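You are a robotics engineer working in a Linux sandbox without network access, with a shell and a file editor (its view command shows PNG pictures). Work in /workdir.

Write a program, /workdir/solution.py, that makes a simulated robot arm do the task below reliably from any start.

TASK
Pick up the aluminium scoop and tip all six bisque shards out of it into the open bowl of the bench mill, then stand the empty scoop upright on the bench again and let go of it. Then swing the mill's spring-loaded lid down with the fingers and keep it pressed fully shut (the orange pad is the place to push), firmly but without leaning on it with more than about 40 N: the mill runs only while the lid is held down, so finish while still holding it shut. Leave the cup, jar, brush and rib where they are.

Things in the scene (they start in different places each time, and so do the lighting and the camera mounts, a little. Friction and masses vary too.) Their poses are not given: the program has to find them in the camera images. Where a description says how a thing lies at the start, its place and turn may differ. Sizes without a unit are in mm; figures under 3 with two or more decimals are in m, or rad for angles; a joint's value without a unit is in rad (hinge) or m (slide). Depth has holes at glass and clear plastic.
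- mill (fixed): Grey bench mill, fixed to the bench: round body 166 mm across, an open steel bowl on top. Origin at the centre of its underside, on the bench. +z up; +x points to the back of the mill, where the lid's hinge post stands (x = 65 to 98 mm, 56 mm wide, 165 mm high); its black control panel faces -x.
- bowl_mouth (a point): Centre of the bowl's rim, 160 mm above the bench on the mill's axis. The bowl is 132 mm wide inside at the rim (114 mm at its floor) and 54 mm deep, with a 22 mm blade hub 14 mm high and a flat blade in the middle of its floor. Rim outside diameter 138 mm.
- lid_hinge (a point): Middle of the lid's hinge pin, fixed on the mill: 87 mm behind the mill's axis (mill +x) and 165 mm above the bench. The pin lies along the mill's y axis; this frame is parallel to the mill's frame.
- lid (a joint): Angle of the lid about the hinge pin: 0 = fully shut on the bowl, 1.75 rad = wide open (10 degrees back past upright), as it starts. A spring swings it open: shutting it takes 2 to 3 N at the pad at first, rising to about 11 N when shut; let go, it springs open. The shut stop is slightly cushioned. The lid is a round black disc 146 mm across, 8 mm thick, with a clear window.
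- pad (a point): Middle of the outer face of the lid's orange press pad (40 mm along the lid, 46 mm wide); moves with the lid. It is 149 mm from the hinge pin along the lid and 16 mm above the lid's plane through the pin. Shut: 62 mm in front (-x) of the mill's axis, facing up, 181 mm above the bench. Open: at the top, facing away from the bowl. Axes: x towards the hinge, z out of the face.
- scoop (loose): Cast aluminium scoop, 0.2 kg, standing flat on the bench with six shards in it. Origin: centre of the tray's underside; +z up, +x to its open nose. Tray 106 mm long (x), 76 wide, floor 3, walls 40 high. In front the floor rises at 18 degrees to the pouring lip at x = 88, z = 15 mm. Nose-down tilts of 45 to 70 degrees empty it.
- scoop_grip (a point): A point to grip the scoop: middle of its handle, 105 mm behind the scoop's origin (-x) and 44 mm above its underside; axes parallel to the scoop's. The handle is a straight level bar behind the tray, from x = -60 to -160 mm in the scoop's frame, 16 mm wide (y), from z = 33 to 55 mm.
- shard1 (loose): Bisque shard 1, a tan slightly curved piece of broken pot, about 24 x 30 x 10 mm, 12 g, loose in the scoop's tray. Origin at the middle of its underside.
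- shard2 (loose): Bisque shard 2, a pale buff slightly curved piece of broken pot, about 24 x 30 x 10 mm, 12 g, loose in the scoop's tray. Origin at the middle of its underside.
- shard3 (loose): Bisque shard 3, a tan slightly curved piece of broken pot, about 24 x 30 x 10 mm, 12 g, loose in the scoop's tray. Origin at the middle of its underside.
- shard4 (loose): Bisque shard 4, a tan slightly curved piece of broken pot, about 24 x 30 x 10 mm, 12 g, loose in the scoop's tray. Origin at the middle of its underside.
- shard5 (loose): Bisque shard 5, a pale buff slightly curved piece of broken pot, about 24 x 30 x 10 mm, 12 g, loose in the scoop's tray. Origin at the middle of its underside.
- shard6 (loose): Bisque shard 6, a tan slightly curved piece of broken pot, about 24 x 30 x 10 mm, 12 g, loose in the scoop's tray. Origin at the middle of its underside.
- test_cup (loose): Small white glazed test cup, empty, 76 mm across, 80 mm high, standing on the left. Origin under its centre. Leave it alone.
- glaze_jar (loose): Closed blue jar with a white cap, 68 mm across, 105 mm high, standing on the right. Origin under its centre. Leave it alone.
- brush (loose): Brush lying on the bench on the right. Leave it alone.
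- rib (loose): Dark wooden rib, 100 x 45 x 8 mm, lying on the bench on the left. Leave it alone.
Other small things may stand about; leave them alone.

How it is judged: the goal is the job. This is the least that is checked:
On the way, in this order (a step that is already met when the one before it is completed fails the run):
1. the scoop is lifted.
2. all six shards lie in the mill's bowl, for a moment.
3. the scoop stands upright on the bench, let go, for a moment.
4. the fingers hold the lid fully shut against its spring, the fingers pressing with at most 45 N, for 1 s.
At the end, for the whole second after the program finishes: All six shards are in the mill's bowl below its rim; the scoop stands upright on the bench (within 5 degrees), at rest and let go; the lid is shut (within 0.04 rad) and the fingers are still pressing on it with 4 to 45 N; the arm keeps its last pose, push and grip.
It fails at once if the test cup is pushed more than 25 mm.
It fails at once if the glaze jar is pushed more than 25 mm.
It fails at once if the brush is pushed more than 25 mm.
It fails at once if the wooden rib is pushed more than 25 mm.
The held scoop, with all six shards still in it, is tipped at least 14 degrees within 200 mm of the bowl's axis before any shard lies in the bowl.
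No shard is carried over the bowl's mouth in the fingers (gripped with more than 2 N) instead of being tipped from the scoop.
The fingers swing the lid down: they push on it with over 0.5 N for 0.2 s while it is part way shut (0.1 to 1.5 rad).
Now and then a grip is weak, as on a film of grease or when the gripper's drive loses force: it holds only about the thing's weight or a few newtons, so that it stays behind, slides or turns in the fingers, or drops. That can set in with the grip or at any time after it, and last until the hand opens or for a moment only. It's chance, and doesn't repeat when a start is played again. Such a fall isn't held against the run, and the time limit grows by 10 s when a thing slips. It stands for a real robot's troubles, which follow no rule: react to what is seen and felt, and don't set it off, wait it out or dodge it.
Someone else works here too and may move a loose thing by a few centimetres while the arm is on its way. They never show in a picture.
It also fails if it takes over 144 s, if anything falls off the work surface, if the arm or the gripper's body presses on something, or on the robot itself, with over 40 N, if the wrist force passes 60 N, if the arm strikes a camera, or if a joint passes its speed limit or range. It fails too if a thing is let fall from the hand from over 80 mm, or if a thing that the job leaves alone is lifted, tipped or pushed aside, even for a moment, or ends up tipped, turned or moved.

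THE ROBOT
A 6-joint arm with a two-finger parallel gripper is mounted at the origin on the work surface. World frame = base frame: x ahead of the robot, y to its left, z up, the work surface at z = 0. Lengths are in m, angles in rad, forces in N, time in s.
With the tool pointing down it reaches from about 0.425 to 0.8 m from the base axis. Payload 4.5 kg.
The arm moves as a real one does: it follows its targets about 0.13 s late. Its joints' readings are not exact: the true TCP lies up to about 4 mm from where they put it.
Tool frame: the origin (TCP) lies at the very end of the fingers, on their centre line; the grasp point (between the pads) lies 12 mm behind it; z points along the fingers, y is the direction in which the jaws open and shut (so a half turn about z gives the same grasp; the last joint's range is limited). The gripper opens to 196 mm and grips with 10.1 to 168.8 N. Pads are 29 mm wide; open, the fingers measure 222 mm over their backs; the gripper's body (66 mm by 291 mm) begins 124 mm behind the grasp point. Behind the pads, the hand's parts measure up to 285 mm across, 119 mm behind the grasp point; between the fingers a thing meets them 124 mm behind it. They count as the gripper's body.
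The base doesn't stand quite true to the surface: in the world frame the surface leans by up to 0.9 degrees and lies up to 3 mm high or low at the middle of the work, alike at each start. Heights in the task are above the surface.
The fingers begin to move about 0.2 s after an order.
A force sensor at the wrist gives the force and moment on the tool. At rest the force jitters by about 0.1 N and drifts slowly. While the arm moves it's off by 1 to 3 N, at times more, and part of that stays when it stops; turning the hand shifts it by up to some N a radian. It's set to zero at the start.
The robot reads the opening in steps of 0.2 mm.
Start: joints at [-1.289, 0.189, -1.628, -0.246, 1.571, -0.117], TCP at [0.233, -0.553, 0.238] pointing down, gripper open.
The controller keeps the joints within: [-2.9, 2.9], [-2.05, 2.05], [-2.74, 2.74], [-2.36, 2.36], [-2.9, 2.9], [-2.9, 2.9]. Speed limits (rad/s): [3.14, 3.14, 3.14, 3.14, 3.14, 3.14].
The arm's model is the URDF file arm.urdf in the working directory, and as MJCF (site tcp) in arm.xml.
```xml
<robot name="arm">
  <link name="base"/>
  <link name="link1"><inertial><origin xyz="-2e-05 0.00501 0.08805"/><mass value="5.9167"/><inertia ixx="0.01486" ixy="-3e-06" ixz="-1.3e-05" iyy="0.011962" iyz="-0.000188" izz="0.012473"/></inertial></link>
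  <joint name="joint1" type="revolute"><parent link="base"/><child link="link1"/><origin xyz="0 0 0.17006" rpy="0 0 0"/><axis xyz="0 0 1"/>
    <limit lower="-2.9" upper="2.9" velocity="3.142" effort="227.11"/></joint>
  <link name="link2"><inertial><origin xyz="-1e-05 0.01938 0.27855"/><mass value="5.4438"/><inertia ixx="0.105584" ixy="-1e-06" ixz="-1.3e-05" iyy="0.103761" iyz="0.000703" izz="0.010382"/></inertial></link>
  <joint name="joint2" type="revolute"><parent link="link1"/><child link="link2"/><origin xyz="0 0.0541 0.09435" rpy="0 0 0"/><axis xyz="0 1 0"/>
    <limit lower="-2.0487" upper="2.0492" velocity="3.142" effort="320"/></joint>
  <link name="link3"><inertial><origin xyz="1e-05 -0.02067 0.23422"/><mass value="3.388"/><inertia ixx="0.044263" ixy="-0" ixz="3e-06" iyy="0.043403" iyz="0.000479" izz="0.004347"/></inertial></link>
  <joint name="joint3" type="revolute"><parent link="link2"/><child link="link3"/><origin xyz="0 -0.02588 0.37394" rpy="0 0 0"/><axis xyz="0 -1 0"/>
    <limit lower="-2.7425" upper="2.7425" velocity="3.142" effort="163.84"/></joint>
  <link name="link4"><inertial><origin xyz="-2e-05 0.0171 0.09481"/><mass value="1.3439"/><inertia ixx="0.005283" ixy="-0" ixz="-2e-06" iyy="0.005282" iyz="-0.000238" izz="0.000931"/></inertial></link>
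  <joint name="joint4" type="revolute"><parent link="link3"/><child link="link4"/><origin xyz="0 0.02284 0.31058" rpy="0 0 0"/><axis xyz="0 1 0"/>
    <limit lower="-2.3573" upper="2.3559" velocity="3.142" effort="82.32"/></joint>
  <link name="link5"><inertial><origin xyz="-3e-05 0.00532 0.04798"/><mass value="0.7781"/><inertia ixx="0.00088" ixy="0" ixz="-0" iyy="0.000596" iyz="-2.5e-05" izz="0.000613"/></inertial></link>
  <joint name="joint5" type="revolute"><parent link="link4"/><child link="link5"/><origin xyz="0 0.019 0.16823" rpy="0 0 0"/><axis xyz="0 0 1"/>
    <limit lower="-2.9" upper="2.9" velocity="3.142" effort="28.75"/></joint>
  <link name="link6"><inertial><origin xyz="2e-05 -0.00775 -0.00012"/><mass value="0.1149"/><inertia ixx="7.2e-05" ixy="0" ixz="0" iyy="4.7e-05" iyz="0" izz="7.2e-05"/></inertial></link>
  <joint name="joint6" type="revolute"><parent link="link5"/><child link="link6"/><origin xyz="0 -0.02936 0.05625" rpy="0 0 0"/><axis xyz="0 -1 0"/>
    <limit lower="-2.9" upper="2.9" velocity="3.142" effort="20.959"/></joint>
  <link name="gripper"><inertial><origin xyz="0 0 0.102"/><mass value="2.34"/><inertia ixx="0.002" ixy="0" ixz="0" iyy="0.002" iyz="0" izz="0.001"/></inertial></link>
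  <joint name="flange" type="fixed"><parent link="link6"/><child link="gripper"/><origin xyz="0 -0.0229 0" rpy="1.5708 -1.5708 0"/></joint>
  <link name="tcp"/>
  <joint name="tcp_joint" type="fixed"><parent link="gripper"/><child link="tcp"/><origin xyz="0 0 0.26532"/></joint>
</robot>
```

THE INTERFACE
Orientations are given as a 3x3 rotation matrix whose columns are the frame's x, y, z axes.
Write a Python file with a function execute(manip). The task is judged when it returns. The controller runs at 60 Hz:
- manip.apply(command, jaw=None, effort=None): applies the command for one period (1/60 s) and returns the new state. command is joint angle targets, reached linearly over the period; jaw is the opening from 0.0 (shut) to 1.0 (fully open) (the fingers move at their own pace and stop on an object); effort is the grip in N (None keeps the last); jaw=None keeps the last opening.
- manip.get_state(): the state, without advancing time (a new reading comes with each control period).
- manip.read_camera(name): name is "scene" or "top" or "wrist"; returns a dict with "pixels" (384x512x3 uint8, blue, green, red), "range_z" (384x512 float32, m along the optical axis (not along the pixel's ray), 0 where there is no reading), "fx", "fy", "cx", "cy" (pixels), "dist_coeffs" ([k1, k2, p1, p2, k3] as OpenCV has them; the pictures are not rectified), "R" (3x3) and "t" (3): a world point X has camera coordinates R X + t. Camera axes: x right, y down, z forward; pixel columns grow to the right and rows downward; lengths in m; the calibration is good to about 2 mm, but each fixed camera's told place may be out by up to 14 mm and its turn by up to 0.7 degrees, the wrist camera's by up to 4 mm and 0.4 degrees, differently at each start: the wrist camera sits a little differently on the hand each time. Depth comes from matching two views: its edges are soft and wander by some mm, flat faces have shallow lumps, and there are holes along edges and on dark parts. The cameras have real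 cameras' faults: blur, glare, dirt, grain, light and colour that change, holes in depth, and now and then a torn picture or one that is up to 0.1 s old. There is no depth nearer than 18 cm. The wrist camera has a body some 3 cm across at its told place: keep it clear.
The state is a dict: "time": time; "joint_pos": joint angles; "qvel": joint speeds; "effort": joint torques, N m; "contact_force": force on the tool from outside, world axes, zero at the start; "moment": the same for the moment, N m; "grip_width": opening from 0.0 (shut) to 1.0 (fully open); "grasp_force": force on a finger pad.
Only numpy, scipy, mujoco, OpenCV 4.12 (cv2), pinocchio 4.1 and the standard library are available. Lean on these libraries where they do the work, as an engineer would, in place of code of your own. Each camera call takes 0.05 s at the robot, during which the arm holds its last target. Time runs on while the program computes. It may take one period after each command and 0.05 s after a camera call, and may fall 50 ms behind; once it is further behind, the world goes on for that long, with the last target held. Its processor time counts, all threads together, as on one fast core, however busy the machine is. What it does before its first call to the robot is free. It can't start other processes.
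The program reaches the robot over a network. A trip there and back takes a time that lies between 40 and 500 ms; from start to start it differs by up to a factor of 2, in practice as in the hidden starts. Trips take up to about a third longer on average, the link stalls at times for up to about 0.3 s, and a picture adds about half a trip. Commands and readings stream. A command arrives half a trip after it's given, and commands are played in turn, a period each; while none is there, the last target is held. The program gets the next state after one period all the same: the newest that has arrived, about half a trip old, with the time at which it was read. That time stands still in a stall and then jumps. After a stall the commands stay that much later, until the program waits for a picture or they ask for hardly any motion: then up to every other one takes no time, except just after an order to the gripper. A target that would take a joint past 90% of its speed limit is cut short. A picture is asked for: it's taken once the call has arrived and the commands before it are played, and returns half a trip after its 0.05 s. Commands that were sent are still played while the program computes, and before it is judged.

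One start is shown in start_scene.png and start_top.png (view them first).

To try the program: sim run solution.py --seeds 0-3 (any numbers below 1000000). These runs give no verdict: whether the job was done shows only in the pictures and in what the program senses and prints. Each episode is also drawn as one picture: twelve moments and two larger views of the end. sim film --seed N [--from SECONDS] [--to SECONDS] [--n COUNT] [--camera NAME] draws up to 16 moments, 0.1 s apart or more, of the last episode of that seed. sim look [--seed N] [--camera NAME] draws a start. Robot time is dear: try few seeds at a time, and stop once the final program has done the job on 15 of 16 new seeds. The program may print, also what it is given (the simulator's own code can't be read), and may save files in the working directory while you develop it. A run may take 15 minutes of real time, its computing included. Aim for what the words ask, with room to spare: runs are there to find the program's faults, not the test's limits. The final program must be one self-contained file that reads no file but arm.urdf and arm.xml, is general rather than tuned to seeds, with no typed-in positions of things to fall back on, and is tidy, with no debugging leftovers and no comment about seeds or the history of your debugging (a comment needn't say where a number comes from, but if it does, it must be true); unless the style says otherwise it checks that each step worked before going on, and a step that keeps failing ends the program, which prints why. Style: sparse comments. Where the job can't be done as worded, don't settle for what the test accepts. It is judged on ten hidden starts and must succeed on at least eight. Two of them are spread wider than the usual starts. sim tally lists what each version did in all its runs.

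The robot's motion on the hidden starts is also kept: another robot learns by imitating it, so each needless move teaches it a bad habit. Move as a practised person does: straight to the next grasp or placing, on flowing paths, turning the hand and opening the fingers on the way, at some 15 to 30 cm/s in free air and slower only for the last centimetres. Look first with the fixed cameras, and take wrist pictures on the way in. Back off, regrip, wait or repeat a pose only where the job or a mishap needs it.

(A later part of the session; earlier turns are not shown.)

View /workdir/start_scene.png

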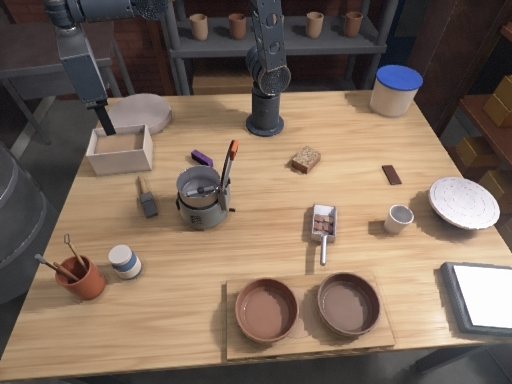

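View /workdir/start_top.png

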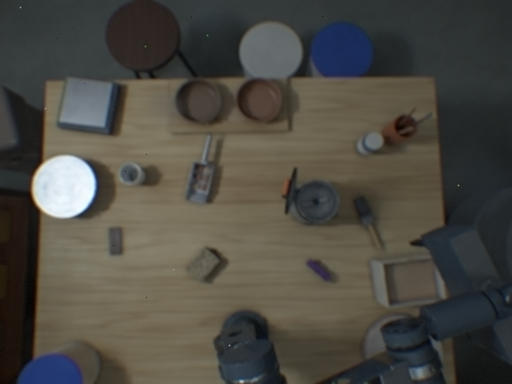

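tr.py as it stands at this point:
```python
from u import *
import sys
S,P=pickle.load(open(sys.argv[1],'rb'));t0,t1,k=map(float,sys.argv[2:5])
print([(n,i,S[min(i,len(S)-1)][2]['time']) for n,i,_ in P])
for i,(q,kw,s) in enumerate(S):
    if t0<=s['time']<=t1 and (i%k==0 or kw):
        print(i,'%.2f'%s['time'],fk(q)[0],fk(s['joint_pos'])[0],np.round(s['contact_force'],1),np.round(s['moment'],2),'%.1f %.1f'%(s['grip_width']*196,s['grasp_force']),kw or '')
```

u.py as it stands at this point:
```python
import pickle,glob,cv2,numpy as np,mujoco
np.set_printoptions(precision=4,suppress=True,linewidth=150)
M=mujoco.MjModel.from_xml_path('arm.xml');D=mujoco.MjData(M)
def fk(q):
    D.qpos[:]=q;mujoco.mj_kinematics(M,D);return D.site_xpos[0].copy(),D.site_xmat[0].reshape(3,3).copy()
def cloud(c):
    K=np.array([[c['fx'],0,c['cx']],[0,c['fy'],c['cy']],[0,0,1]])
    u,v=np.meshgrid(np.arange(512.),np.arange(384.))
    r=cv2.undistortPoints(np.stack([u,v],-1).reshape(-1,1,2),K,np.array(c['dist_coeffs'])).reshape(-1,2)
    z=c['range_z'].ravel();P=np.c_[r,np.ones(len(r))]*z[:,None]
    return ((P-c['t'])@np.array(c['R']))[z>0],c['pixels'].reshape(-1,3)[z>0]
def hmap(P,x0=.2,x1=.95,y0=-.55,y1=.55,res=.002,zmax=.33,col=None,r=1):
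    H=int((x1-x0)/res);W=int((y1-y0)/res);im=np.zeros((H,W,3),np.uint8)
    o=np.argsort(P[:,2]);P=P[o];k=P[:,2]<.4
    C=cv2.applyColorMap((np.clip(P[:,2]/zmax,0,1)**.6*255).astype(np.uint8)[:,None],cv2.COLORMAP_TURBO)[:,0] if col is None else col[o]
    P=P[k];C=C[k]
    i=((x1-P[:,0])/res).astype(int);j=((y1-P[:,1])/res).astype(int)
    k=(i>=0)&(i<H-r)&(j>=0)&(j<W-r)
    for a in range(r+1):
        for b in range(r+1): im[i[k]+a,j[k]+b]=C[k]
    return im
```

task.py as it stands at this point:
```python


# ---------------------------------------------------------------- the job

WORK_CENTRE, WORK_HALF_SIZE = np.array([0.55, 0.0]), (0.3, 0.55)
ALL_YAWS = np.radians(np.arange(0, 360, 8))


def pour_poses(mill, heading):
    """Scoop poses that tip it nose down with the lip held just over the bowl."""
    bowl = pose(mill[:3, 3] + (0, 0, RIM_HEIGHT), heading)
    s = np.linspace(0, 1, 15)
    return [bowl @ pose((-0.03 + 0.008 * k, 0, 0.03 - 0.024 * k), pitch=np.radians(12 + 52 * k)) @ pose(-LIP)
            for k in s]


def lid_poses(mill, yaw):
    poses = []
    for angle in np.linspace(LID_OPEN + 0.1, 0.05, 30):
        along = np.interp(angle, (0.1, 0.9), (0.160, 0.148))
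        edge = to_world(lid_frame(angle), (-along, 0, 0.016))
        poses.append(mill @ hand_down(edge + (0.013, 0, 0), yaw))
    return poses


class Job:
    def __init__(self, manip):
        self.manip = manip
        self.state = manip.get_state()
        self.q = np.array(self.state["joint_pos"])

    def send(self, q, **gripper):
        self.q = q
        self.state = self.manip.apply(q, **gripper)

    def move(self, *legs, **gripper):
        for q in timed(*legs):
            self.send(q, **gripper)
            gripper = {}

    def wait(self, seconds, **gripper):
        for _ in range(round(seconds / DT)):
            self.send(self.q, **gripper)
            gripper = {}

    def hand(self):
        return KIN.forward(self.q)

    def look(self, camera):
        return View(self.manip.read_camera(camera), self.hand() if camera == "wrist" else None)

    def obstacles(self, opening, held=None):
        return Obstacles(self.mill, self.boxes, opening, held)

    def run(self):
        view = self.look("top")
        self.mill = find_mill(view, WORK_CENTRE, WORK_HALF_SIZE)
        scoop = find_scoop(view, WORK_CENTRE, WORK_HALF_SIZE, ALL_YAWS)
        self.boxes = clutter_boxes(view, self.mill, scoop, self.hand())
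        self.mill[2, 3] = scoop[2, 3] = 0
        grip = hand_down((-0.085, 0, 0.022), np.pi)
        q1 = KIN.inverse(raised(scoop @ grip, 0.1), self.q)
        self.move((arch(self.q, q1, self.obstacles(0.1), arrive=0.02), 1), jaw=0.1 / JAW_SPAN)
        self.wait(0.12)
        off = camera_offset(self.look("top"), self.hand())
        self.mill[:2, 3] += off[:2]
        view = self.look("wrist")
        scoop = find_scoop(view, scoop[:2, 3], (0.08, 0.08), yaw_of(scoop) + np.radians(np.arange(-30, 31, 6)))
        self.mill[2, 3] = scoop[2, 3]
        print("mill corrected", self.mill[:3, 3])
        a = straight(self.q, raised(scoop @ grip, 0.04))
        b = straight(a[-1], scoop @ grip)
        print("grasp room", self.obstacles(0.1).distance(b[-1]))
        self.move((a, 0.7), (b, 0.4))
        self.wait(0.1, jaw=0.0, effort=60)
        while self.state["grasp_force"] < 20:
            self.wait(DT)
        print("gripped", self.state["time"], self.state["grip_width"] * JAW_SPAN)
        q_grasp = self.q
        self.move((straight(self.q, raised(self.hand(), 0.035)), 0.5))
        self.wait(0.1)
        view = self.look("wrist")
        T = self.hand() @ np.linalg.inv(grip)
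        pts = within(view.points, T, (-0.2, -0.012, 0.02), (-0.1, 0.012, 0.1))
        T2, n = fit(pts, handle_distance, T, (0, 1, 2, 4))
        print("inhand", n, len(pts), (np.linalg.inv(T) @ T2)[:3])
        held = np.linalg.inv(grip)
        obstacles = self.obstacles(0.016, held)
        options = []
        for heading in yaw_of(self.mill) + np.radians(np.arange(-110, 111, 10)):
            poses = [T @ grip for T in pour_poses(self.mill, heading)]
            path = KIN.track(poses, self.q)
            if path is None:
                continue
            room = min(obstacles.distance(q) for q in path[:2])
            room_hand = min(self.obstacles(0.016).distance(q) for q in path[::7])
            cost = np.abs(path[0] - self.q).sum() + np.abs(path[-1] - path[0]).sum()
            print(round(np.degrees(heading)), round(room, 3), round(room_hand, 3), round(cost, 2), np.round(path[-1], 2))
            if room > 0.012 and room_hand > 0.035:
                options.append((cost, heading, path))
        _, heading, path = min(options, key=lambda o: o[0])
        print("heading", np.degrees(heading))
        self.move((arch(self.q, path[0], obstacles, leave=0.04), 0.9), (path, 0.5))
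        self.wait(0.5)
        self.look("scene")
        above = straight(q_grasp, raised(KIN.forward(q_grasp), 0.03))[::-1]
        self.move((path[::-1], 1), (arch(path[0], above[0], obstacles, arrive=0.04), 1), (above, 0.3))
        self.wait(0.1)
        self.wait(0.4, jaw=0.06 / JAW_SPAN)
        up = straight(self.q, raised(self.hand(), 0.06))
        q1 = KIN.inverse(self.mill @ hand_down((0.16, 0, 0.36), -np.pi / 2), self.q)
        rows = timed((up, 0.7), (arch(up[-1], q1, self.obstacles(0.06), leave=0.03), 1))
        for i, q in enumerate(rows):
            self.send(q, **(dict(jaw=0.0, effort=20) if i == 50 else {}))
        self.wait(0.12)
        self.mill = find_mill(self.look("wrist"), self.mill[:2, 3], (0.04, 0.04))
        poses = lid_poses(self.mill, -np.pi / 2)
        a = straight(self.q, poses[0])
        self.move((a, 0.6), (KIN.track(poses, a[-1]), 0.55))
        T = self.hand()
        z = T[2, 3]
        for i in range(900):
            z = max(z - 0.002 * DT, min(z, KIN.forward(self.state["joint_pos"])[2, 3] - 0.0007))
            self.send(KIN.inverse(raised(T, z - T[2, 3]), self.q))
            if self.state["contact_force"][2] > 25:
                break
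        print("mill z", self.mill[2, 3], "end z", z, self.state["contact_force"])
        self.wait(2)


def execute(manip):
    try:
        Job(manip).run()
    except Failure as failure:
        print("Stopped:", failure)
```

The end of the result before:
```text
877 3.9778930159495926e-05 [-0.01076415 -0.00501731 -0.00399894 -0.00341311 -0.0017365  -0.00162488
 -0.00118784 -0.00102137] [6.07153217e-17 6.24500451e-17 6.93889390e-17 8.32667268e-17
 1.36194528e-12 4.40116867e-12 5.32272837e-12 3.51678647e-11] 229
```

```bash
cd /workdir; python3 - <<'E'
s=open('task.py').read()
a=s.index("        z = T[2, 3]");b=s.index("        self.wait(2)")
s=s[:a]+'''        for i in range(600):
            self.send(KIN.inverse(raised(T, -0.004 * i * DT), self.q))
            if np.linalg.norm(self.state["contact_force"]) > 22:
                break
        print("mill z", self.mill[2, 3], "end z", self.hand()[2, 3], self.state["contact_force"])
'''+s[b:]
s=s.replace("np.interp(angle, (0.1, 0.9), (0.160, 0.148))","0.154")
s=s.replace("            print(round(np.degrees(heading))","            cost = np.linalg.norm(poses[0][:3, 3] - self.hand()[:3, 3]) / SPEED + 0.25 * cost / JOINT_SPEED\n            0 and print(round(np.degrees(heading))")
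s=s.replace("room_hand > 0.035","room_hand > 0.03").replace("min(self.obstacles(0.016).distance(q) for q in path[::7])","min(bare.distance(q) for q in path[::2])").replace("        options = []","        options, bare = [], self.obstacles(0.016)")
s=s.replace('        self.look("scene")\n','')
open('task.py','w').write(s)
E
cat core.py per.py task.py wrap.py > dev.py; sim run dev.py --seeds 3-8 | tee out.txt | grep -v '^     \['; f=$(grep -o 'd/run.*pkl' out.txt | sed -n 2p);  python3 tr.py $f 19 50 12
```

```text
seed 3: stopped at 31.25 s: the force at the wrist passed 60 N (31.25 s, 0.27 s of it while the program computed)
  peaks (forces smoothed over 0.04 s; joint_speed as a share of its limit): {'wrist_N': 60.05, 'joint_speed': 0.36}
  printed:
    d/run_1799222487634263307.pkl
    mill 0.11881836823299541 408 461 [ 0.5814 -0.3011] 65.45252490367918
    scoop 0.4324671581565652 218 264 [0.5126 0.2741] 133.1375418392611
    offset 1285 1372 [-0.0008  0.0102 -0.0068]
    scoop 0.5624470920027487 2539 2693 [0.5102 0.2834] 133.69317325122455
    mill corrected [ 0.5806 -0.2909  0.0037]
    grasp room 0.05
    gripped 8.0 0.0156510737913486
    inhand 1901 1936 [[ 0.9991 -0.      0.0433  0.0005]
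    heading 75.45252490367918
    mill 0.14512141227490227 4037 4378 [ 0.5797 -0.2883] 66.5342820891571
    mill z 0.00035764033673176335 end z 0.1734344185809738 [-8.0648  5.4806 20.1468]
seed 4: stopped at 25.42 s: the force at the wrist passed 60 N (25.42 s, 0.15 s of it while the program computed)
  peaks (forces smoothed over 0.04 s; joint_speed as a share of its limit): {'wrist_N': 60.12, 'joint_speed': 0.37}
  printed:
    d/run_1799222487610109131.pkl
    mill 0.1542859439051878 500 593 [0.5154 0.2983] 43.5452635917034
    scoop 0.28423664041435737 130 171 [ 0.4766 -0.1377] 126.53859594019876
    offset 1524 1626 [0.0104 0.0014 0.0112]
    scoop 0.4636430367613511 2475 2622 [ 0.4804 -0.1376] 127.91740258028861
    mill corrected [ 0.5257  0.2997 -0.0028]
    grasp room 0.05
    gripped 6.05 0.0156510737913486
    inhand 2095 2118 [[ 1.     -0.     -0.0055 -0.0015]
    heading 143.54526359170342
    mill 0.1545786677793085 3954 4434 [0.52   0.2953] 43.98093094427032
    mill z -0.0008431755623503688 end z 0.17816692084921665 [-8.7279  0.0031 20.6276]
seed 5: ran (31.18 s, 0.35 s of it while the program computed)
  peaks (forces smoothed over 0.04 s; joint_speed as a share of its limit): {'wrist_N': 55.83, 'joint_speed': 0.37}
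  printed:
    d/run_1799222487425395371.pkl
    mill 0.12577804703068507 412 457 [ 0.5225 -0.2463] 52.968617270411414
    scoop 0.33414399272799866 195 240 [0.5738 0.1403] 125.4401282414497
    offset 1251 1358 [-0.0009  0.0037  0.0009]
    scoop 0.4435064805313539 2448 2615 [0.5737 0.1368] 125.4467091944403
    mill corrected [ 0.5215 -0.2426  0.0003]
    grasp room 0.043338329836035826
    gripped 6.95 0.0156510737913486
    inhand 1950 1972 [[ 1.      0.     -0.002   0.0022]
    heading 72.96861727041141
    mill 0.1502176970986262 3991 4208 [ 0.5273 -0.2467] 52.91761250329875
    mill z -0.00036835541196593 end z 0.17597508016172736 [-6.7848 11.3132 18.4599]
seed 6: stopped at 26.73 s: the force at the wrist passed 60 N (26.73 s, 0.23 s of it while the program computed)
  peaks (forces smoothed over 0.04 s; joint_speed as a share of its limit): {'wrist_N': 60.63, 'joint_speed': 0.41}
  printed:
    d/run_1799222487425394997.pkl
    mill 0.15175912189656304 454 516 [0.4847 0.0958] 58.02687722534694
    scoop 0.24131189671480668 130 173 [ 0.5781 -0.1994] 149.06995505547013
    offset 1812 1892 [ 0.0037  0.0057 -0.0051]
    scoop 0.5810487131452214 2653 2804 [ 0.5793 -0.1933] 151.90854358538846
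    mill corrected [0.4884 0.1015 0.0024]
    grasp room 0.05
    gripped 6.9667 0.0156510737913486
    inhand 1977 1989 [[ 1.      0.     -0.0061  0.0016]
    heading 98.02687722534694
    mill 0.16696800499889242 4140 4548 [0.4869 0.1011] 57.46942596472897
    mill z 0.004076102681555262 end z 0.17921951956018167 [-15.337   -2.3756  16.5261]
seed 7: stopped at 28.52 s: the force at the wrist passed 60 N (28.52 s, 0.24 s of it while the program computed)
  peaks (forces smoothed over 0.04 s; joint_speed as a share of its limit): {'wrist_N': 60.17, 'joint_speed': 0.37}
  printed:
    d/run_1799222526174415996.pkl
    mill 0.13026335506975617 412 492 [ 0.5486 -0.2227] 51.70937139566681
    scoop 0.3137782897808009 249 283 [0.5133 0.1805] 159.63106871679716
    offset 1559 1618 [ 0.0034  0.0062 -0.0011]
    scoop 0.4603866706646128 2472 2614 [0.5114 0.1846] 160.677745093146
    mill corrected [ 0.552  -0.2165  0.004 ]
    grasp room 0.05
    gripped 7.2417 0.0156510737913486
    inhand 1939 1953 [[ 1.     -0.     -0.0077  0.0019]
    heading 81.7093713956668
    mill 0.14810097265203348 3910 4278 [ 0.5491 -0.2175] 50.81451750581025
    mill z 0.0028595831637606645 end z 0.17673635218702344 [-15.1247   3.5119  16.0209]
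seed 8: ran (30.02 s, 0.31 s of it while the program computed)
  peaks (forces smoothed over 0.04 s; joint_speed as a share of its limit): {'wrist_N': 59.06, 'joint_speed': 0.4}
  printed:
    d/run_1799222528912008461.pkl
    mill 0.15054145678303266 559 648 [0.5379 0.2759] 75.48319896680104
    scoop 0.24415721937820156 195 238 [ 0.4972 -0.2774] 151.24313972601374
    offset 1796 1874 [ 0.0056  0.0139 -0.0099]
    scoop 0.5879633262913063 2526 2666 [ 0.4982 -0.2668] 152.798431552697
    mill corrected [0.5435 0.2898 0.0009]
    grasp room 0.04491469532439147
    gripped 5.95 0.0156510737913486
    inhand 1960 1975 [[ 1.      0.     -0.0045  0.0015]
    heading 115.48319896680104
    mill 0.14897267018714622 3964 4173 [0.5316 0.288 ] 76.37675743002822
    mill z 0.004833951813773583 end z 0.17971071881117362 [-10.8382  -9.7885  16.9426]
seed 3 drawn, picture: /workdir/pics/film_23_3.png
seed 4 drawn, picture: /workdir/pics/film_23_4.png
seed 5 drawn, picture: /workdir/pics/film_23_5.png
seed 6 drawn, picture: /workdir/pics/film_23_6.png
seed 7 drawn, picture: /workdir/pics/film_23_7.png
seed 8 drawn, picture: /workdir/pics/film_23_8.png
6 run
[('top', 0, 0.575), ('top', 134, 3.9667), ('wrist', 134, 3.9667), ('wrist', 306, 7.4167), ('wrist', 1014, 19.825)]
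1008 19.12 [0.6417 0.4099 0.3572] [0.6323 0.3461 0.3646] [ 0.1  0.3 -0.1] [ 0.03 -0.02  0.  ] 0.4 0.0 
1020 19.93 [0.6417 0.4099 0.357 ] [0.6417 0.4098 0.3575] [0.1 0.3 0.1] [-0.01 -0.02 -0.  ] 0.4 0.0 
1032 20.12 [0.6407 0.4093 0.3498] [0.6417 0.4099 0.3573] [0.  0.2 0.1] [-0.01 -0.   -0.01] 0.4 0.0 
1044 20.32 [0.6378 0.4075 0.3319] [0.6417 0.4099 0.3573] [0.1 0.1 0.1] [-0.01 -0.01 -0.  ] 0.4 0.0 
1056 20.52 [0.6314 0.4025 0.3136] [0.6414 0.4098 0.353 ] [0.3 0.1 1. ] [-0.01 -0.01 -0.01] 0.4 0.0 
1068 20.72 [0.6129 0.3849 0.316 ] [0.6394 0.4087 0.3399] [ 0.1 -0.4  0.6] [-0.02 -0.01 -0.  ] 0.4 0.0 
1080 20.93 [0.591  0.3637 0.3187] [0.6345 0.4061 0.3193] [ 0.4  0.4 -1. ] [ 0.07 -0.08 -0.01] 0.4 0.0 
1092 21.12 [0.569  0.3425 0.3153] [0.6217 0.3948 0.3128] [2.6 3.3 1.9] [ 0.75 -0.6   0.01] 0.4 1.7 
1104 21.32 [0.548  0.3222 0.306 ] [0.6013 0.3749 0.3176] [2.9 2.7 0.5] [ 0.63 -0.66  0.02] 0.4 1.7 
1116 21.51 [0.5287 0.3036 0.291 ] [0.5803 0.3546 0.3174] [2.3 4.2 0.1] [ 0.98 -0.87  0.01] 0.4 2.2 
1128 21.72 [0.512  0.2874 0.271 ] [0.558  0.3331 0.311 ] [ 3.5  4.2 -0.1] [ 1.24 -1.11 -0.01] 0.4 2.6 
1140 21.92 [0.4984 0.2743 0.2468] [0.538  0.3138 0.2989] [4.6 5.3 0.5] [ 1.52 -1.45  0.  ] 0.4 2.9 
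1152 22.11 [0.4885 0.2648 0.2194] [0.521  0.2974 0.2824] [6.2 6.7 0.8] [ 1.87 -1.79 -0.02] 0.4 3.3 
1164 22.32 [0.4828 0.2594 0.1936] [0.5055 0.2826 0.26  ] [7.  7.3 3.1] [ 2.13 -1.78 -0.02] 0.4 3.8 
1176 22.52 [0.4818 0.2585 0.1878] [0.4941 0.2717 0.2345] [4.5 7.4 6.3] [ 2.02 -1.1  -0.04] 0.4 4.4 
1188 22.72 [0.4818 0.2585 0.1872] [0.4866 0.2647 0.2078] [5.3 8.6 7.8] [ 2.53 -1.54 -0.05] 0.4 4.6 
1200 22.92 [0.4818 0.2585 0.1864] [0.4838 0.2619 0.1934] [6.1 7.5 7.9] [ 2.2  -1.58 -0.04] 0.4 4.7 
1212 23.12 [0.4818 0.2585 0.1856] [0.4836 0.2616 0.1915] [4.5 7.4 9.4] [ 2.12 -1.18 -0.05] 0.4 4.8 
1224 23.31 [0.4818 0.2585 0.1848] [0.4835 0.2616 0.1906] [3.8 6.8 9.8] [ 1.88 -0.97 -0.03] 0.4 4.9 
1236 23.52 [0.4818 0.2585 0.184 ] [0.4834 0.2615 0.1897] [ 3.2  5.9 10. ] [ 1.67 -0.79 -0.03] 0.4 4.9 
1248 23.71 [0.4818 0.2585 0.1832] [0.4833 0.2614 0.1889] [ 2.4  5.1 10. ] [ 1.49 -0.61 -0.03] 0.4 5.0 
1260 23.93 [0.4818 0.2585 0.1824] [0.4832 0.2614 0.1879] [ 1.7  4.8 10.2] [ 1.37 -0.38 -0.02] 0.4 5.1 
1272 24.12 [0.4818 0.2585 0.1816] [0.4831 0.2613 0.1871] [ 1.2  4.4 10.4] [ 1.24 -0.22 -0.03] 0.4 5.1 
1284 24.32 [0.4818 0.2585 0.1808] [0.4831 0.2612 0.1862] [ 0.6  4.1 10.6] [ 1.17 -0.06 -0.03] 0.4 5.2 
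1296 24.52 [0.4818 0.2585 0.18  ] [0.483  0.2611 0.1852] [ 0.   3.8 10.6] [ 1.04  0.11 -0.02] 0.4 5.2 
1308 24.73 [0.4818 0.2585 0.1792] [0.4829 0.2611 0.1844] [-0.4  3.5 10.8] [ 0.95  0.28 -0.03] 0.4 5.3 
1320 24.92 [0.4818 0.2585 0.1784] [0.4829 0.261  0.1837] [-5.6  1.3 16.7] [0.36 1.77 0.  ] 0.4 8.3 
1332 25.12 [0.4818 0.2585 0.1782] [0.483  0.2611 0.1836] [-16.8  -3.1  30.2] [-0.94  5.15 -0.  ] 0.4 15.1
```

```bash
cd /workdir; cat > t4.py <<'E'
from u import *
import sys
for f in sys.argv[1:]:
  S,P=pickle.load(open(f,'rb'));print(f)
  F=np.array([np.linalg.norm(s['contact_force']) for _,_,s in S]);i0=np.flatnonzero(F>14.5)[0]
  for i in list(range(i0-9,min(len(S),i0+60),3))+list(range(i0+60,len(S),15)):
    q,k,s=S[i];print(i,'%.2f'%s['time'],'%.2f'%(fk(q)[0][2]*1e3),np.round(fk(s['joint_pos'])[0]*1e3,2),np.round(s['contact_force'],1),np.round((s['joint_pos']-q)*1e3,1),round(s['grasp_force'],1))
E
python3 t4.py d/run_1799222487425395371.pkl d/run_1799222528912008461.pkl;  python3 tr.py d/run_1799222487634263307.pkl 7.5 20 12
```

```text
d/run_1799222487425395371.pkl
1470 27.32 176.91 [ 496.35 -288.98  181.49] [-1.3  7.5 10.4] [-0.2 -6.3  4.7  6.1  2.3 -0.2] 5.2
1473 27.38 176.71 [ 496.33 -289.    181.3 ] [-1.4  7.4 10.4] [-0.3 -6.3  4.7  6.1  2.2 -0.2] 5.2
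1476 27.43 176.51 [ 496.32 -289.02  181.09] [-1.4  7.4 10.6] [-0.3 -6.3  4.7  6.1  2.2 -0.2] 5.3
1479 27.48 176.31 [ 496.33 -289.06  180.91] [-3.2  8.6 13.8] [-0.3 -6.3  4.7  6.   2.1 -0.1] 6.9
1482 27.52 176.11 [ 496.35 -289.06  180.89] [-5.3 10.2 16.2] [-0.3 -6.5  4.9  6.2  2.1 -0.2] 8.0
1485 27.58 175.98 [ 496.37 -289.11  180.87] [-7.6 11.7 19.3] [-0.3 -6.7  4.8  6.1  2.1 -0.1] 9.6
1488 27.63 175.98 [ 496.37 -289.13  180.83] [-9.6 13.4 22.2] [-0.3 -6.7  4.5  5.6  2.1 -0.2] 11.0
1491 27.68 175.98 [ 496.41 -289.11  180.81] [-11.1  14.6  24.5] [-0.3 -6.8  4.3  5.2  2.1 -0.2] 12.1
1494 27.73 175.98 [ 496.45 -289.12  180.82] [-13.2  16.2  27.2] [-0.3 -6.8  4.   4.7  2.1 -0.1] 13.6
1497 27.77 175.98 [ 496.44 -289.16  180.76] [-15.4  17.7  30.1] [-0.3 -6.8  3.7  4.2  2.1 -0.1] 15.0
1500 27.82 175.98 [ 496.47 -289.14  180.73] [-17.4  19.3  33. ] [-0.2 -6.8  3.4  3.7  2.1 -0.1] 16.4
1503 27.88 175.98 [ 496.48 -289.2   180.73] [-19.5  20.7  35.8] [-0.3 -6.9  3.1  3.2  2.  -0.1] 17.9
1506 27.93 175.98 [ 496.5  -289.19  180.69] [-21.4  22.5  38.8] [-0.3 -6.9  2.8  2.8  2.1 -0.1] 19.3
1509 27.98 175.98 [ 496.5  -289.23  180.66] [-23.2  23.7  41.1] [-0.3 -6.9  2.6  2.4  2.  -0.2] 20.5
1512 28.02 175.98 [ 496.53 -289.21  180.67] [-24.1  24.2  42.3] [-0.3 -6.9  2.5  2.2  2.1 -0.2] 21.0
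1515 28.07 175.98 [ 496.53 -289.24  180.66] [-24.6  24.5  42.9] [-0.3 -6.9  2.4  2.1  2.1 -0.2] 21.3
1518 28.13 175.98 [ 496.53 -289.21  180.64] [-24.7  24.8  43.1] [-0.3 -6.9  2.4  2.   2.  -0.1] 21.4
1521 28.18 175.98 [ 496.54 -289.23  180.66] [-24.6  24.9  43.2] [-0.3 -6.9  2.4  2.   2.  -0.1] 21.5
1524 28.23 175.98 [ 496.53 -289.24  180.66] [-24.7  24.8  43.2] [-0.3 -6.9  2.4  2.   2.  -0.1] 21.5
1527 28.27 175.98 [ 496.54 -289.24  180.66] [-24.7  25.   43.3] [-0.3 -6.9  2.4  2.   2.  -0.1] 21.5
1530 28.32 175.98 [ 496.55 -289.22  180.67] [-24.8  25.   43.2] [-0.2 -6.9  2.4  2.   2.  -0.1] 21.5
1533 28.38 175.98 [ 496.55 -289.23  180.68] [-24.8  24.9  43.1] [-0.3 -6.9  2.4  2.   2.1 -0.2] 21.5
1536 28.43 175.98 [ 496.55 -289.23  180.68] [-24.8  24.9  43.2] [-0.3 -6.9  2.4  2.   2.  -0.2] 21.5
1539 28.48 175.98 [ 496.54 -289.25  180.68] [-24.8  25.   43.2] [-0.3 -6.9  2.4  2.   2.  -0.2] 21.5
1554 28.73 175.98 [ 496.54 -289.22  180.65] [-24.7  25.   43.3] [-0.3 -6.9  2.4  2.   2.1 -0.2] 21.5
1569 28.98 175.98 [ 496.54 -289.23  180.67] [-24.7  24.9  43.2] [-0.3 -6.9  2.4  2.   2.1 -0.1] 21.5
1584 29.23 175.98 [ 496.55 -289.22  180.68] [-24.9  25.   43.3] [-0.2 -6.9  2.4  2.   2.  -0.1] 21.5
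1599 29.48 175.98 [ 496.53 -289.22  180.65] [-24.8  24.8  43.3] [-0.3 -6.9  2.4  2.   2.  -0.1] 21.5
d/run_1799222528912008461.pkl
1183 22.77 195.33 [525.56 260.09 253.76] [-3.9 -2.7 12.7] [ 34.6  -9.1 183.9 189.2   0.6  34.5] 4.7
1186 22.82 194.02 [524.65 256.1  247.1 ] [-4.8 -3.1 12.8] [ 29.2 -12.7 162.3 171.5   0.2  29.2] 4.9
1189 22.86 193.59 [523.94 253.05 241.39] [-4.7 -3.2 12.5] [ 24.9 -14.4 143.1 154.2  -0.1  25. ] 5.0
1192 22.92 193.51 [523.04 249.16 233.2 ] [-5.3 -3.4 13.1] [ 19.3 -15.1 115.5 127.5  -0.5  19.4] 5.2
1195 22.97 193.44 [522.27 246.18 226.34] [-4.7 -3.4 11.8] [ 14.9 -15.1  92.5 104.4  -0.7  15.1] 5.2
1198 23.02 193.24 [521.69 243.71 219.71] [-6.6 -3.7 12.1] [ 11.2 -14.3  71.3  81.7  -0.8  11.4] 5.4
1201 23.07 193.04 [521.08 241.55 213.05] [-5.5 -4.1 11.1] [  8.  -12.3  51.7  60.3  -1.    8.3] 5.4
1204 23.11 192.84 [520.69 240.12 208.05] [-4.2 -3.6 10.6] [  5.8 -10.2  37.8  44.3  -1.    6.2] 5.4
1207 23.15 192.64 [520.41 239.06 203.95] [-3.1 -2.3  9.7] [ 4.2 -8.2 26.6 31.1 -1.   4.5] 5.4
1210 23.22 192.44 [520.14 238.07 199.5 ] [-2.1 -0.7  9.7] [ 2.6 -5.7 14.7 16.4 -0.9  2.8] 5.3
1213 23.26 192.24 [520.03 237.77 197.9 ] [-2.1 -0.5  9.9] [ 2.1 -4.9 10.6 11.4 -0.8  2.2] 5.3
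1216 23.32 192.04 [519.98 237.52 196.73] [-2.7 -0.9 10.2] [ 1.7 -4.4  7.7  7.7 -0.8  1.8] 5.3
1219 23.36 191.84 [520.   237.45 196.35] [-3.1 -0.9 10.7] [ 1.6 -4.4  7.   6.7 -0.8  1.6] 5.3
1222 23.42 191.64 [519.98 237.4  195.98] [-3.4 -1.3 11. ] [ 1.5 -4.3  6.3  6.  -0.8  1.5] 5.4
1225 23.47 191.44 [519.97 237.37 195.75] [-3.6 -1.7 11.1] [ 1.5 -4.4  6.1  5.8 -0.8  1.5] 5.4
1228 23.52 191.24 [519.95 237.31 195.51] [-3.7 -2.1 11.1] [ 1.4 -4.4  6.   5.7 -0.9  1.5] 5.4
1231 23.56 191.04 [519.93 237.29 195.3 ] [-3.8 -2.3 11.3] [ 1.4 -4.5  6.   5.8 -0.8  1.4] 5.4
1234 23.62 190.84 [519.93 237.26 195.07] [-3.9 -2.7 11.2] [ 1.4 -4.5  5.8  5.7 -0.9  1.4] 5.5
1237 23.67 190.64 [519.92 237.23 194.83] [-4.1 -3.  11.4] [ 1.3 -4.4  5.8  5.7 -0.8  1.4] 5.5
1240 23.72 190.44 [519.91 237.19 194.62] [-4.2 -3.4 11.4] [ 1.3 -4.5  5.8  5.8 -0.8  1.4] 5.5
1243 23.77 190.24 [519.91 237.15 194.42] [-4.2 -3.7 11.5] [ 1.2 -4.5  5.8  5.8 -0.9  1.4] 5.5
1246 23.82 190.04 [519.88 237.13 194.19] [-4.1 -3.6 11.5] [ 1.2 -4.5  5.8  5.9 -0.9  1.4] 5.5
1249 23.87 189.84 [519.88 237.1  193.99] [-4.5 -3.8 11.5] [ 1.2 -4.5  5.8  6.  -1.   1.4] 5.5
1252 23.91 189.64 [519.88 237.07 193.84] [-4.5 -3.9 11.6] [ 1.2 -4.6  5.9  6.2 -1.   1.4] 5.6
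1267 24.17 188.64 [519.86 236.9  192.75] [-4.9 -4.7 11.7] [ 1.1 -4.6  5.7  6.3 -1.4  1.4] 5.6
1282 24.41 187.64 [519.81 236.72 191.69] [-5.4 -5.1 11.6] [ 1.  -4.7  5.7  6.6 -1.7  1.4] 5.7
1297 24.67 186.64 [519.75 236.58 190.55] [-5.5 -5.7 11.8] [ 1.  -4.6  5.5  6.6 -2.1  1.4] 5.7
1312 24.92 185.64 [519.71 236.44 189.45] [-6.1 -6.2 12. ] [ 0.9 -4.6  5.3  6.7 -2.3  1.4] 5.8
1327 25.17 184.64 [519.69 236.29 188.39] [-6.4 -6.5 12. ] [ 0.9 -4.6  5.3  6.9 -2.7  1.4] 5.8
1342 25.42 183.64 [519.65 236.16 187.31] [-6.9 -7.2 12.1] [ 0.9 -4.6  5.2  7.  -3.   1.4] 5.9
1357 25.67 182.64 [519.62 236.02 186.25] [-7.2 -7.6 12.2] [ 0.8 -4.7  5.1  7.2 -3.2  1.4] 6.0
1372 25.92 181.64 [519.6  235.92 185.2 ] [-7.3 -7.9 12.3] [ 0.7 -4.7  5.   7.2 -3.4  1.2] 6.0
1387 26.16 180.64 [519.62 235.87 184.22] [-7.6 -8.2 12.7] [ 0.7 -4.7  5.   7.4 -3.6  1.2] 6.2
1402 26.42 179.71 [519.72 235.89 183.44] [-11.5 -10.   17.9] [ 0.7 -4.9  5.   7.1 -3.6  1. ] 9.0
1417 26.67 179.71 [519.84 235.87 183.29] [-24.5 -14.3  33.1] [ 0.7 -5.   3.5  4.7 -3.8  0.9] 16.4
1432 26.92 179.71 [519.91 235.88 183.19] [-34.  -17.3  43.7] [ 0.7 -5.1  2.6  3.  -3.8  0.8] 21.8
1447 27.16 179.71 [519.93 235.87 183.21] [-34.3 -17.5  44.3] [ 0.7 -5.1  2.5  2.9 -3.9  0.8] 22.1
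1462 27.41 179.71 [519.95 235.86 183.2 ] [-34.3 -17.6  44.2] [ 0.7 -5.1  2.5  2.9 -3.9  0.8] 22.1
1477 27.67 179.71 [519.93 235.86 183.18] [-34.4 -17.6  44.3] [ 0.7 -5.1  2.5  2.9 -3.9  0.8] 22.1
1492 27.92 179.71 [519.94 235.87 183.21] [-34.4 -17.7  44.3] [ 0.7 -5.1  2.5  2.9 -3.9  0.8] 22.1
1507 28.17 179.71 [519.93 235.86 183.21] [-34.2 -17.7  44.3] [ 0.7 -5.1  2.5  3.  -3.9  0.8] 22.1
[('top', 0, 0.7), ('top', 214, 5.8083), ('wrist', 214, 5.8083), ('wrist', 393, 9.725), ('wrist', 1214, 24.2167)]
324 7.65 [0.5689 0.222  0.0257] [0.5691 0.222  0.026 ] [-0.2 -0.3 -0.4] [-0.01 -0.   -0.01] 89.5 0.0 
336 7.85 [0.5689 0.222  0.0257] [0.569  0.222  0.0258] [-0.2 -0.2 -0.4] [-0.02 -0.   -0.01] 47.0 0.0 
348 8.05 [0.5689 0.222  0.0258] [0.569  0.222  0.0258] [-0.4 -0.4  0.1] [-0.08  0.12  0.02] 15.7 60.0 
360 8.25 [0.569  0.222  0.0328] [0.5689 0.222  0.0258] [-0.3 -0.3 -0. ] [-0.1   0.09  0.03] 15.7 60.0 
372 8.44 [0.569  0.222  0.0551] [0.569  0.222  0.0258] [-0.3 -0.2  0. ] [-0.12  0.08  0.02] 15.7 60.0 
384 8.65 [0.5689 0.222  0.0607] [0.569  0.222  0.0258] [ 0.1  0.1 -0.3] [ 0.01 -0.05 -0.01] 15.9 17.4 
396 9.78 [0.5689 0.222  0.0609] [0.5689 0.222  0.0606] [-0.3 -0.1 -3. ] [-0.16 -0.13 -0.  ] 15.7 60.0 
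408 9.98 [0.5688 0.2213 0.0762] [0.5689 0.222  0.0607] [-0.3 -0.2 -3. ] [-0.16 -0.13 -0.  ] 15.7 60.0 
420 10.18 [0.5598 0.2077 0.1181] [0.5689 0.222  0.0607] [-0.3 -0.  -3. ] [-0.16 -0.12 -0.  ] 15.7 60.0 
432 10.39 [0.5364 0.1725 0.1426] [0.5689 0.2219 0.061 ] [-0.3  0.1 -3.6] [-0.16 -0.13 -0.01] 15.7 60.0 
444 10.58 [0.5102 0.1316 0.156 ] [0.5679 0.2215 0.0733] [ 0.4  0.8 -6. ] [-0.08 -0.17 -0.  ] 15.7 60.0 
456 10.77 [0.4852 0.0891 0.1665] [0.5626 0.2126 0.1096] [ 0.6  1.8 -3.1] [ 0.08 -0.25 -0.02] 15.7 60.0 
468 10.96 [0.4625 0.0452 0.1758] [0.5441 0.1832 0.1388] [-0.1  0.6 -1.9] [-0.06 -0.14 -0.02] 15.7 60.0 
480 11.18 [ 0.4432 -0.0003  0.1848] [0.5149 0.138  0.1558] [ 0.3  1.1 -3.1] [-0.08 -0.08  0.01] 15.7 60.0 
492 11.38 [ 0.4285 -0.0474  0.194 ] [0.4908 0.0974 0.1662] [ 0.3  0.7 -2.6] [-0.05 -0.07 -0.01] 15.7 60.0 
504 11.57 [ 0.4195 -0.0959  0.2034] [0.4677 0.0536 0.1757] [-0.6  0.6 -2.5] [-0.03 -0.03  0.01] 15.7 60.0 
516 11.78 [ 0.4165 -0.145   0.2129] [0.4471 0.0064 0.185 ] [-1.2  0.1 -3.5] [ 0.02 -0.01 -0.01] 15.7 60.0 
528 11.97 [ 0.4196 -0.1942  0.2225] [ 0.4324 -0.0385  0.1937] [-0.6  0.4 -3.8] [ 0.05  0.01 -0.01] 15.7 60.0 
540 12.19 [ 0.4285 -0.2428  0.2318] [ 0.4211 -0.0904  0.2029] [-0.8 -0.4 -2.7] [ 0.1   0.04 -0.02] 15.7 60.0 
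552 12.38 [ 0.4424 -0.2904  0.2408] [ 0.4178 -0.1354  0.2126] [-0.7  0.7 -2.7] [ 0.14  0.02 -0.01] 15.7 60.0 
564 12.59 [ 0.46   -0.3369  0.2491] [ 0.4197 -0.1883  0.2227] [-0.9  0.3 -3.8] [ 0.2   0.04 -0.  ] 15.7 60.0 
576 12.77 [ 0.4803 -0.3826  0.2564] [ 0.4267 -0.2309  0.231 ] [-0.4 -0.3 -3.1] [ 0.23 -0.   -0.02] 15.7 60.0 
588 12.97 [ 0.5026 -0.4275  0.2612] [ 0.4405 -0.2809  0.241 ] [ 0.1  0.6 -2.9] [ 0.28 -0.01 -0.01] 15.7 60.0 
600 13.18 [ 0.524  -0.4687  0.2545] [ 0.4577 -0.3283  0.2496] [-0.5  0.4 -3.5] [ 0.37 -0.   -0.02] 15.7 60.0 
612 13.37 [ 0.5317 -0.479   0.2448] [ 0.4756 -0.3697  0.2566] [ 0.1 -0.7 -1.6] [ 0.37 -0.04  0.01] 15.7 60.0 
624 13.58 [ 0.5337 -0.4719  0.2584] [ 0.4993 -0.4186  0.2626] [-0.8 -0.4 -4. ] [ 0.41 -0.06  0.  ] 15.7 60.0 
636 13.78 [ 0.536  -0.4627  0.2725] [ 0.5201 -0.4593  0.2594] [ 0.8 -2.8 -0.1] [ 0.19 -0.19  0.03] 15.7 60.0 
648 13.96 [ 0.5388 -0.4518  0.2855] [ 0.5292 -0.4776  0.2467] [ 0.1 -2.7 -4.7] [ 0.35 -0.23  0.01] 15.7 60.0 
660 14.17 [ 0.5421 -0.4392  0.2973] [ 0.533  -0.4739  0.2548] [-0.2 -0.3 -3.1] [ 0.91 -0.25  0.  ] 15.7 60.0 
672 14.38 [ 0.5457 -0.4251  0.3076] [ 0.5358 -0.4645  0.2703] [-0.1 -0.2 -2.4] [ 1.27 -0.34 -0.01] 15.7 60.0 
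684 14.58 [ 0.5496 -0.4097  0.3164] [ 0.5386 -0.4538  0.2834] [ 0.1 -0.7 -2.5] [ 1.59 -0.43 -0.01] 15.7 60.0 
696 14.78 [ 0.5538 -0.3931  0.3235] [ 0.5418 -0.4415  0.2955] [-0.1 -0.6 -2.3] [ 1.86 -0.49 -0.01] 15.7 60.0 
708 14.98 [ 0.5573 -0.3807  0.3279] [ 0.5453 -0.4276  0.3062] [-0.  -0.3 -2.5] [ 2.15 -0.57 -0.01] 15.7 60.0 
720 15.18 [ 0.5576 -0.3795  0.3283] [ 0.5491 -0.4125  0.3166] [ 0.1  0.2 -1.9] [ 2.39 -0.63 -0.03] 15.7 60.0 
732 15.39 [ 0.5576 -0.3795  0.3283] [ 0.5534 -0.3955  0.3244] [ 0.6  0.5 -2.5] [ 2.59 -0.69 -0.02] 15.7 60.0 
744 15.58 [ 0.5576 -0.3795  0.3283] [ 0.5569 -0.3825  0.3286] [ 0.1  1.6 -3.1] [ 2.87 -0.76 -0.02] 15.7 60.0 
756 15.78 [ 0.5573 -0.3805  0.3279] [ 0.5577 -0.3797  0.3291] [ 0.5 -0.1 -2.4] [ 2.77 -0.75 -0.01] 15.7 60.0 
768 15.97 [ 0.5515 -0.4002  0.3198] [ 0.5576 -0.3797  0.3287] [ 0.4 -0.4 -2.2] [ 2.78 -0.73  0.  ] 15.7 60.0 
780 16.16 [ 0.544  -0.4309  0.3026] [ 0.5576 -0.3796  0.3284] [ 0.1 -0.3 -2.4] [ 2.78 -0.76 -0.01] 15.7 60.0 
792 16.38 [ 0.5377 -0.4562  0.2794] [ 0.5574 -0.3801  0.3273] [ 0.3  1.1 -1.9] [ 2.82 -0.77 -0.  ] 15.7 60.0 
804 16.58 [ 0.5329 -0.4746  0.2529] [ 0.5518 -0.3975  0.3173] [ 0.1  1.9 -2.2] [ 2.69 -0.72 -0.03] 15.7 60.0 
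816 16.77 [ 0.5239 -0.4682  0.2542] [ 0.5452 -0.4247  0.3039] [ 0.8  0.4 -1.9] [ 2.18 -0.63  0.  ] 15.7 60.0 
828 16.98 [ 0.5004 -0.423   0.2604] [ 0.5386 -0.4518  0.283 ] [-0.2 -0.5 -1.4] [ 1.56 -0.45  0.01] 15.7 60.0 
840 17.18 [ 0.4759 -0.373   0.2543] [ 0.5334 -0.4714  0.257 ] [ 0.5 -0.8 -3.2] [ 0.89 -0.32  0.01] 15.7 60.0 
852 17.38 [ 0.4541 -0.3221  0.2455] [ 0.5242 -0.4709  0.25  ] [ 0.7 -5.2 -4.5] [ 0.11 -0.26  0.03] 15.7 60.0 
864 17.58 [ 0.436  -0.27    0.2356] [ 0.5039 -0.4327  0.2592] [-0.2 -0.6 -1.5] [ 0.37 -0.09  0.  ] 15.7 60.0 
876 17.78 [ 0.4232 -0.2166  0.225 ] [ 0.4797 -0.3829  0.2547] [ 0.2  0.5 -2.1] [ 0.4  -0.05 -0.01] 15.7 60.0 
888 17.98 [ 0.4171 -0.1622  0.2141] [ 0.4583 -0.3342  0.2469] [ 0.1 -0.  -2.3] [ 0.37 -0.04 -0.02] 15.7 60.0 
900 18.18 [ 0.4184 -0.1077  0.2031] [ 0.4387 -0.2802  0.2368] [ 0.5 -1.  -2.2] [ 0.31 -0.01  0.01] 15.7 60.0 
912 18.38 [ 0.4272 -0.0538  0.1922] [ 0.4251 -0.227   0.2265] [-0.8 -0.2 -1.8] [0.26 0.03 0.  ] 15.7 60.0 
924 18.58 [ 0.443  -0.0014  0.1817] [ 0.4183 -0.1731  0.2159] [-0.2 -0.1 -2.5] [ 0.22  0.03 -0.01] 15.7 60.0 
936 18.77 [0.4645 0.049  0.1713] [ 0.4177 -0.123   0.2054] [-1.1  0.3 -2.5] [0.19 0.05 0.01] 15.7 60.0 
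948 18.98 [0.4901 0.0975 0.1605] [ 0.4252 -0.0669  0.1949] [-0.4  0.2 -1.4] [ 0.13  0.02 -0.01] 15.7 60.0 
960 19.18 [0.5182 0.1443 0.148 ] [ 0.4395 -0.0121  0.1832] [-1.1 -0.9 -2.6] [ 0.09  0.04 -0.01] 15.7 60.0 
972 19.38 [0.547  0.1884 0.1297] [0.4601 0.0385 0.1729] [ 0.  -1.  -2.2] [ 0.03 -0.03  0.  ] 15.7 60.0 
984 19.57 [0.5665 0.2176 0.0913] [0.4839 0.0852 0.1627] [ 0.2  0.3 -1.6] [ 0.01 -0.05 -0.  ] 15.7 60.0 
996 19.78 [0.5691 0.222  0.0514] [0.5129 0.1342 0.1501] [ 0.3 -1.5 -1.5] [-0.03 -0.06  0.  ] 15.7 60.0 
1008 19.99 [0.569  0.222  0.0335] [0.543  0.1806 0.1324] [ 0.1  0.7 -1.1] [ 0.02 -0.14  0.01] 15.7 60.0
```

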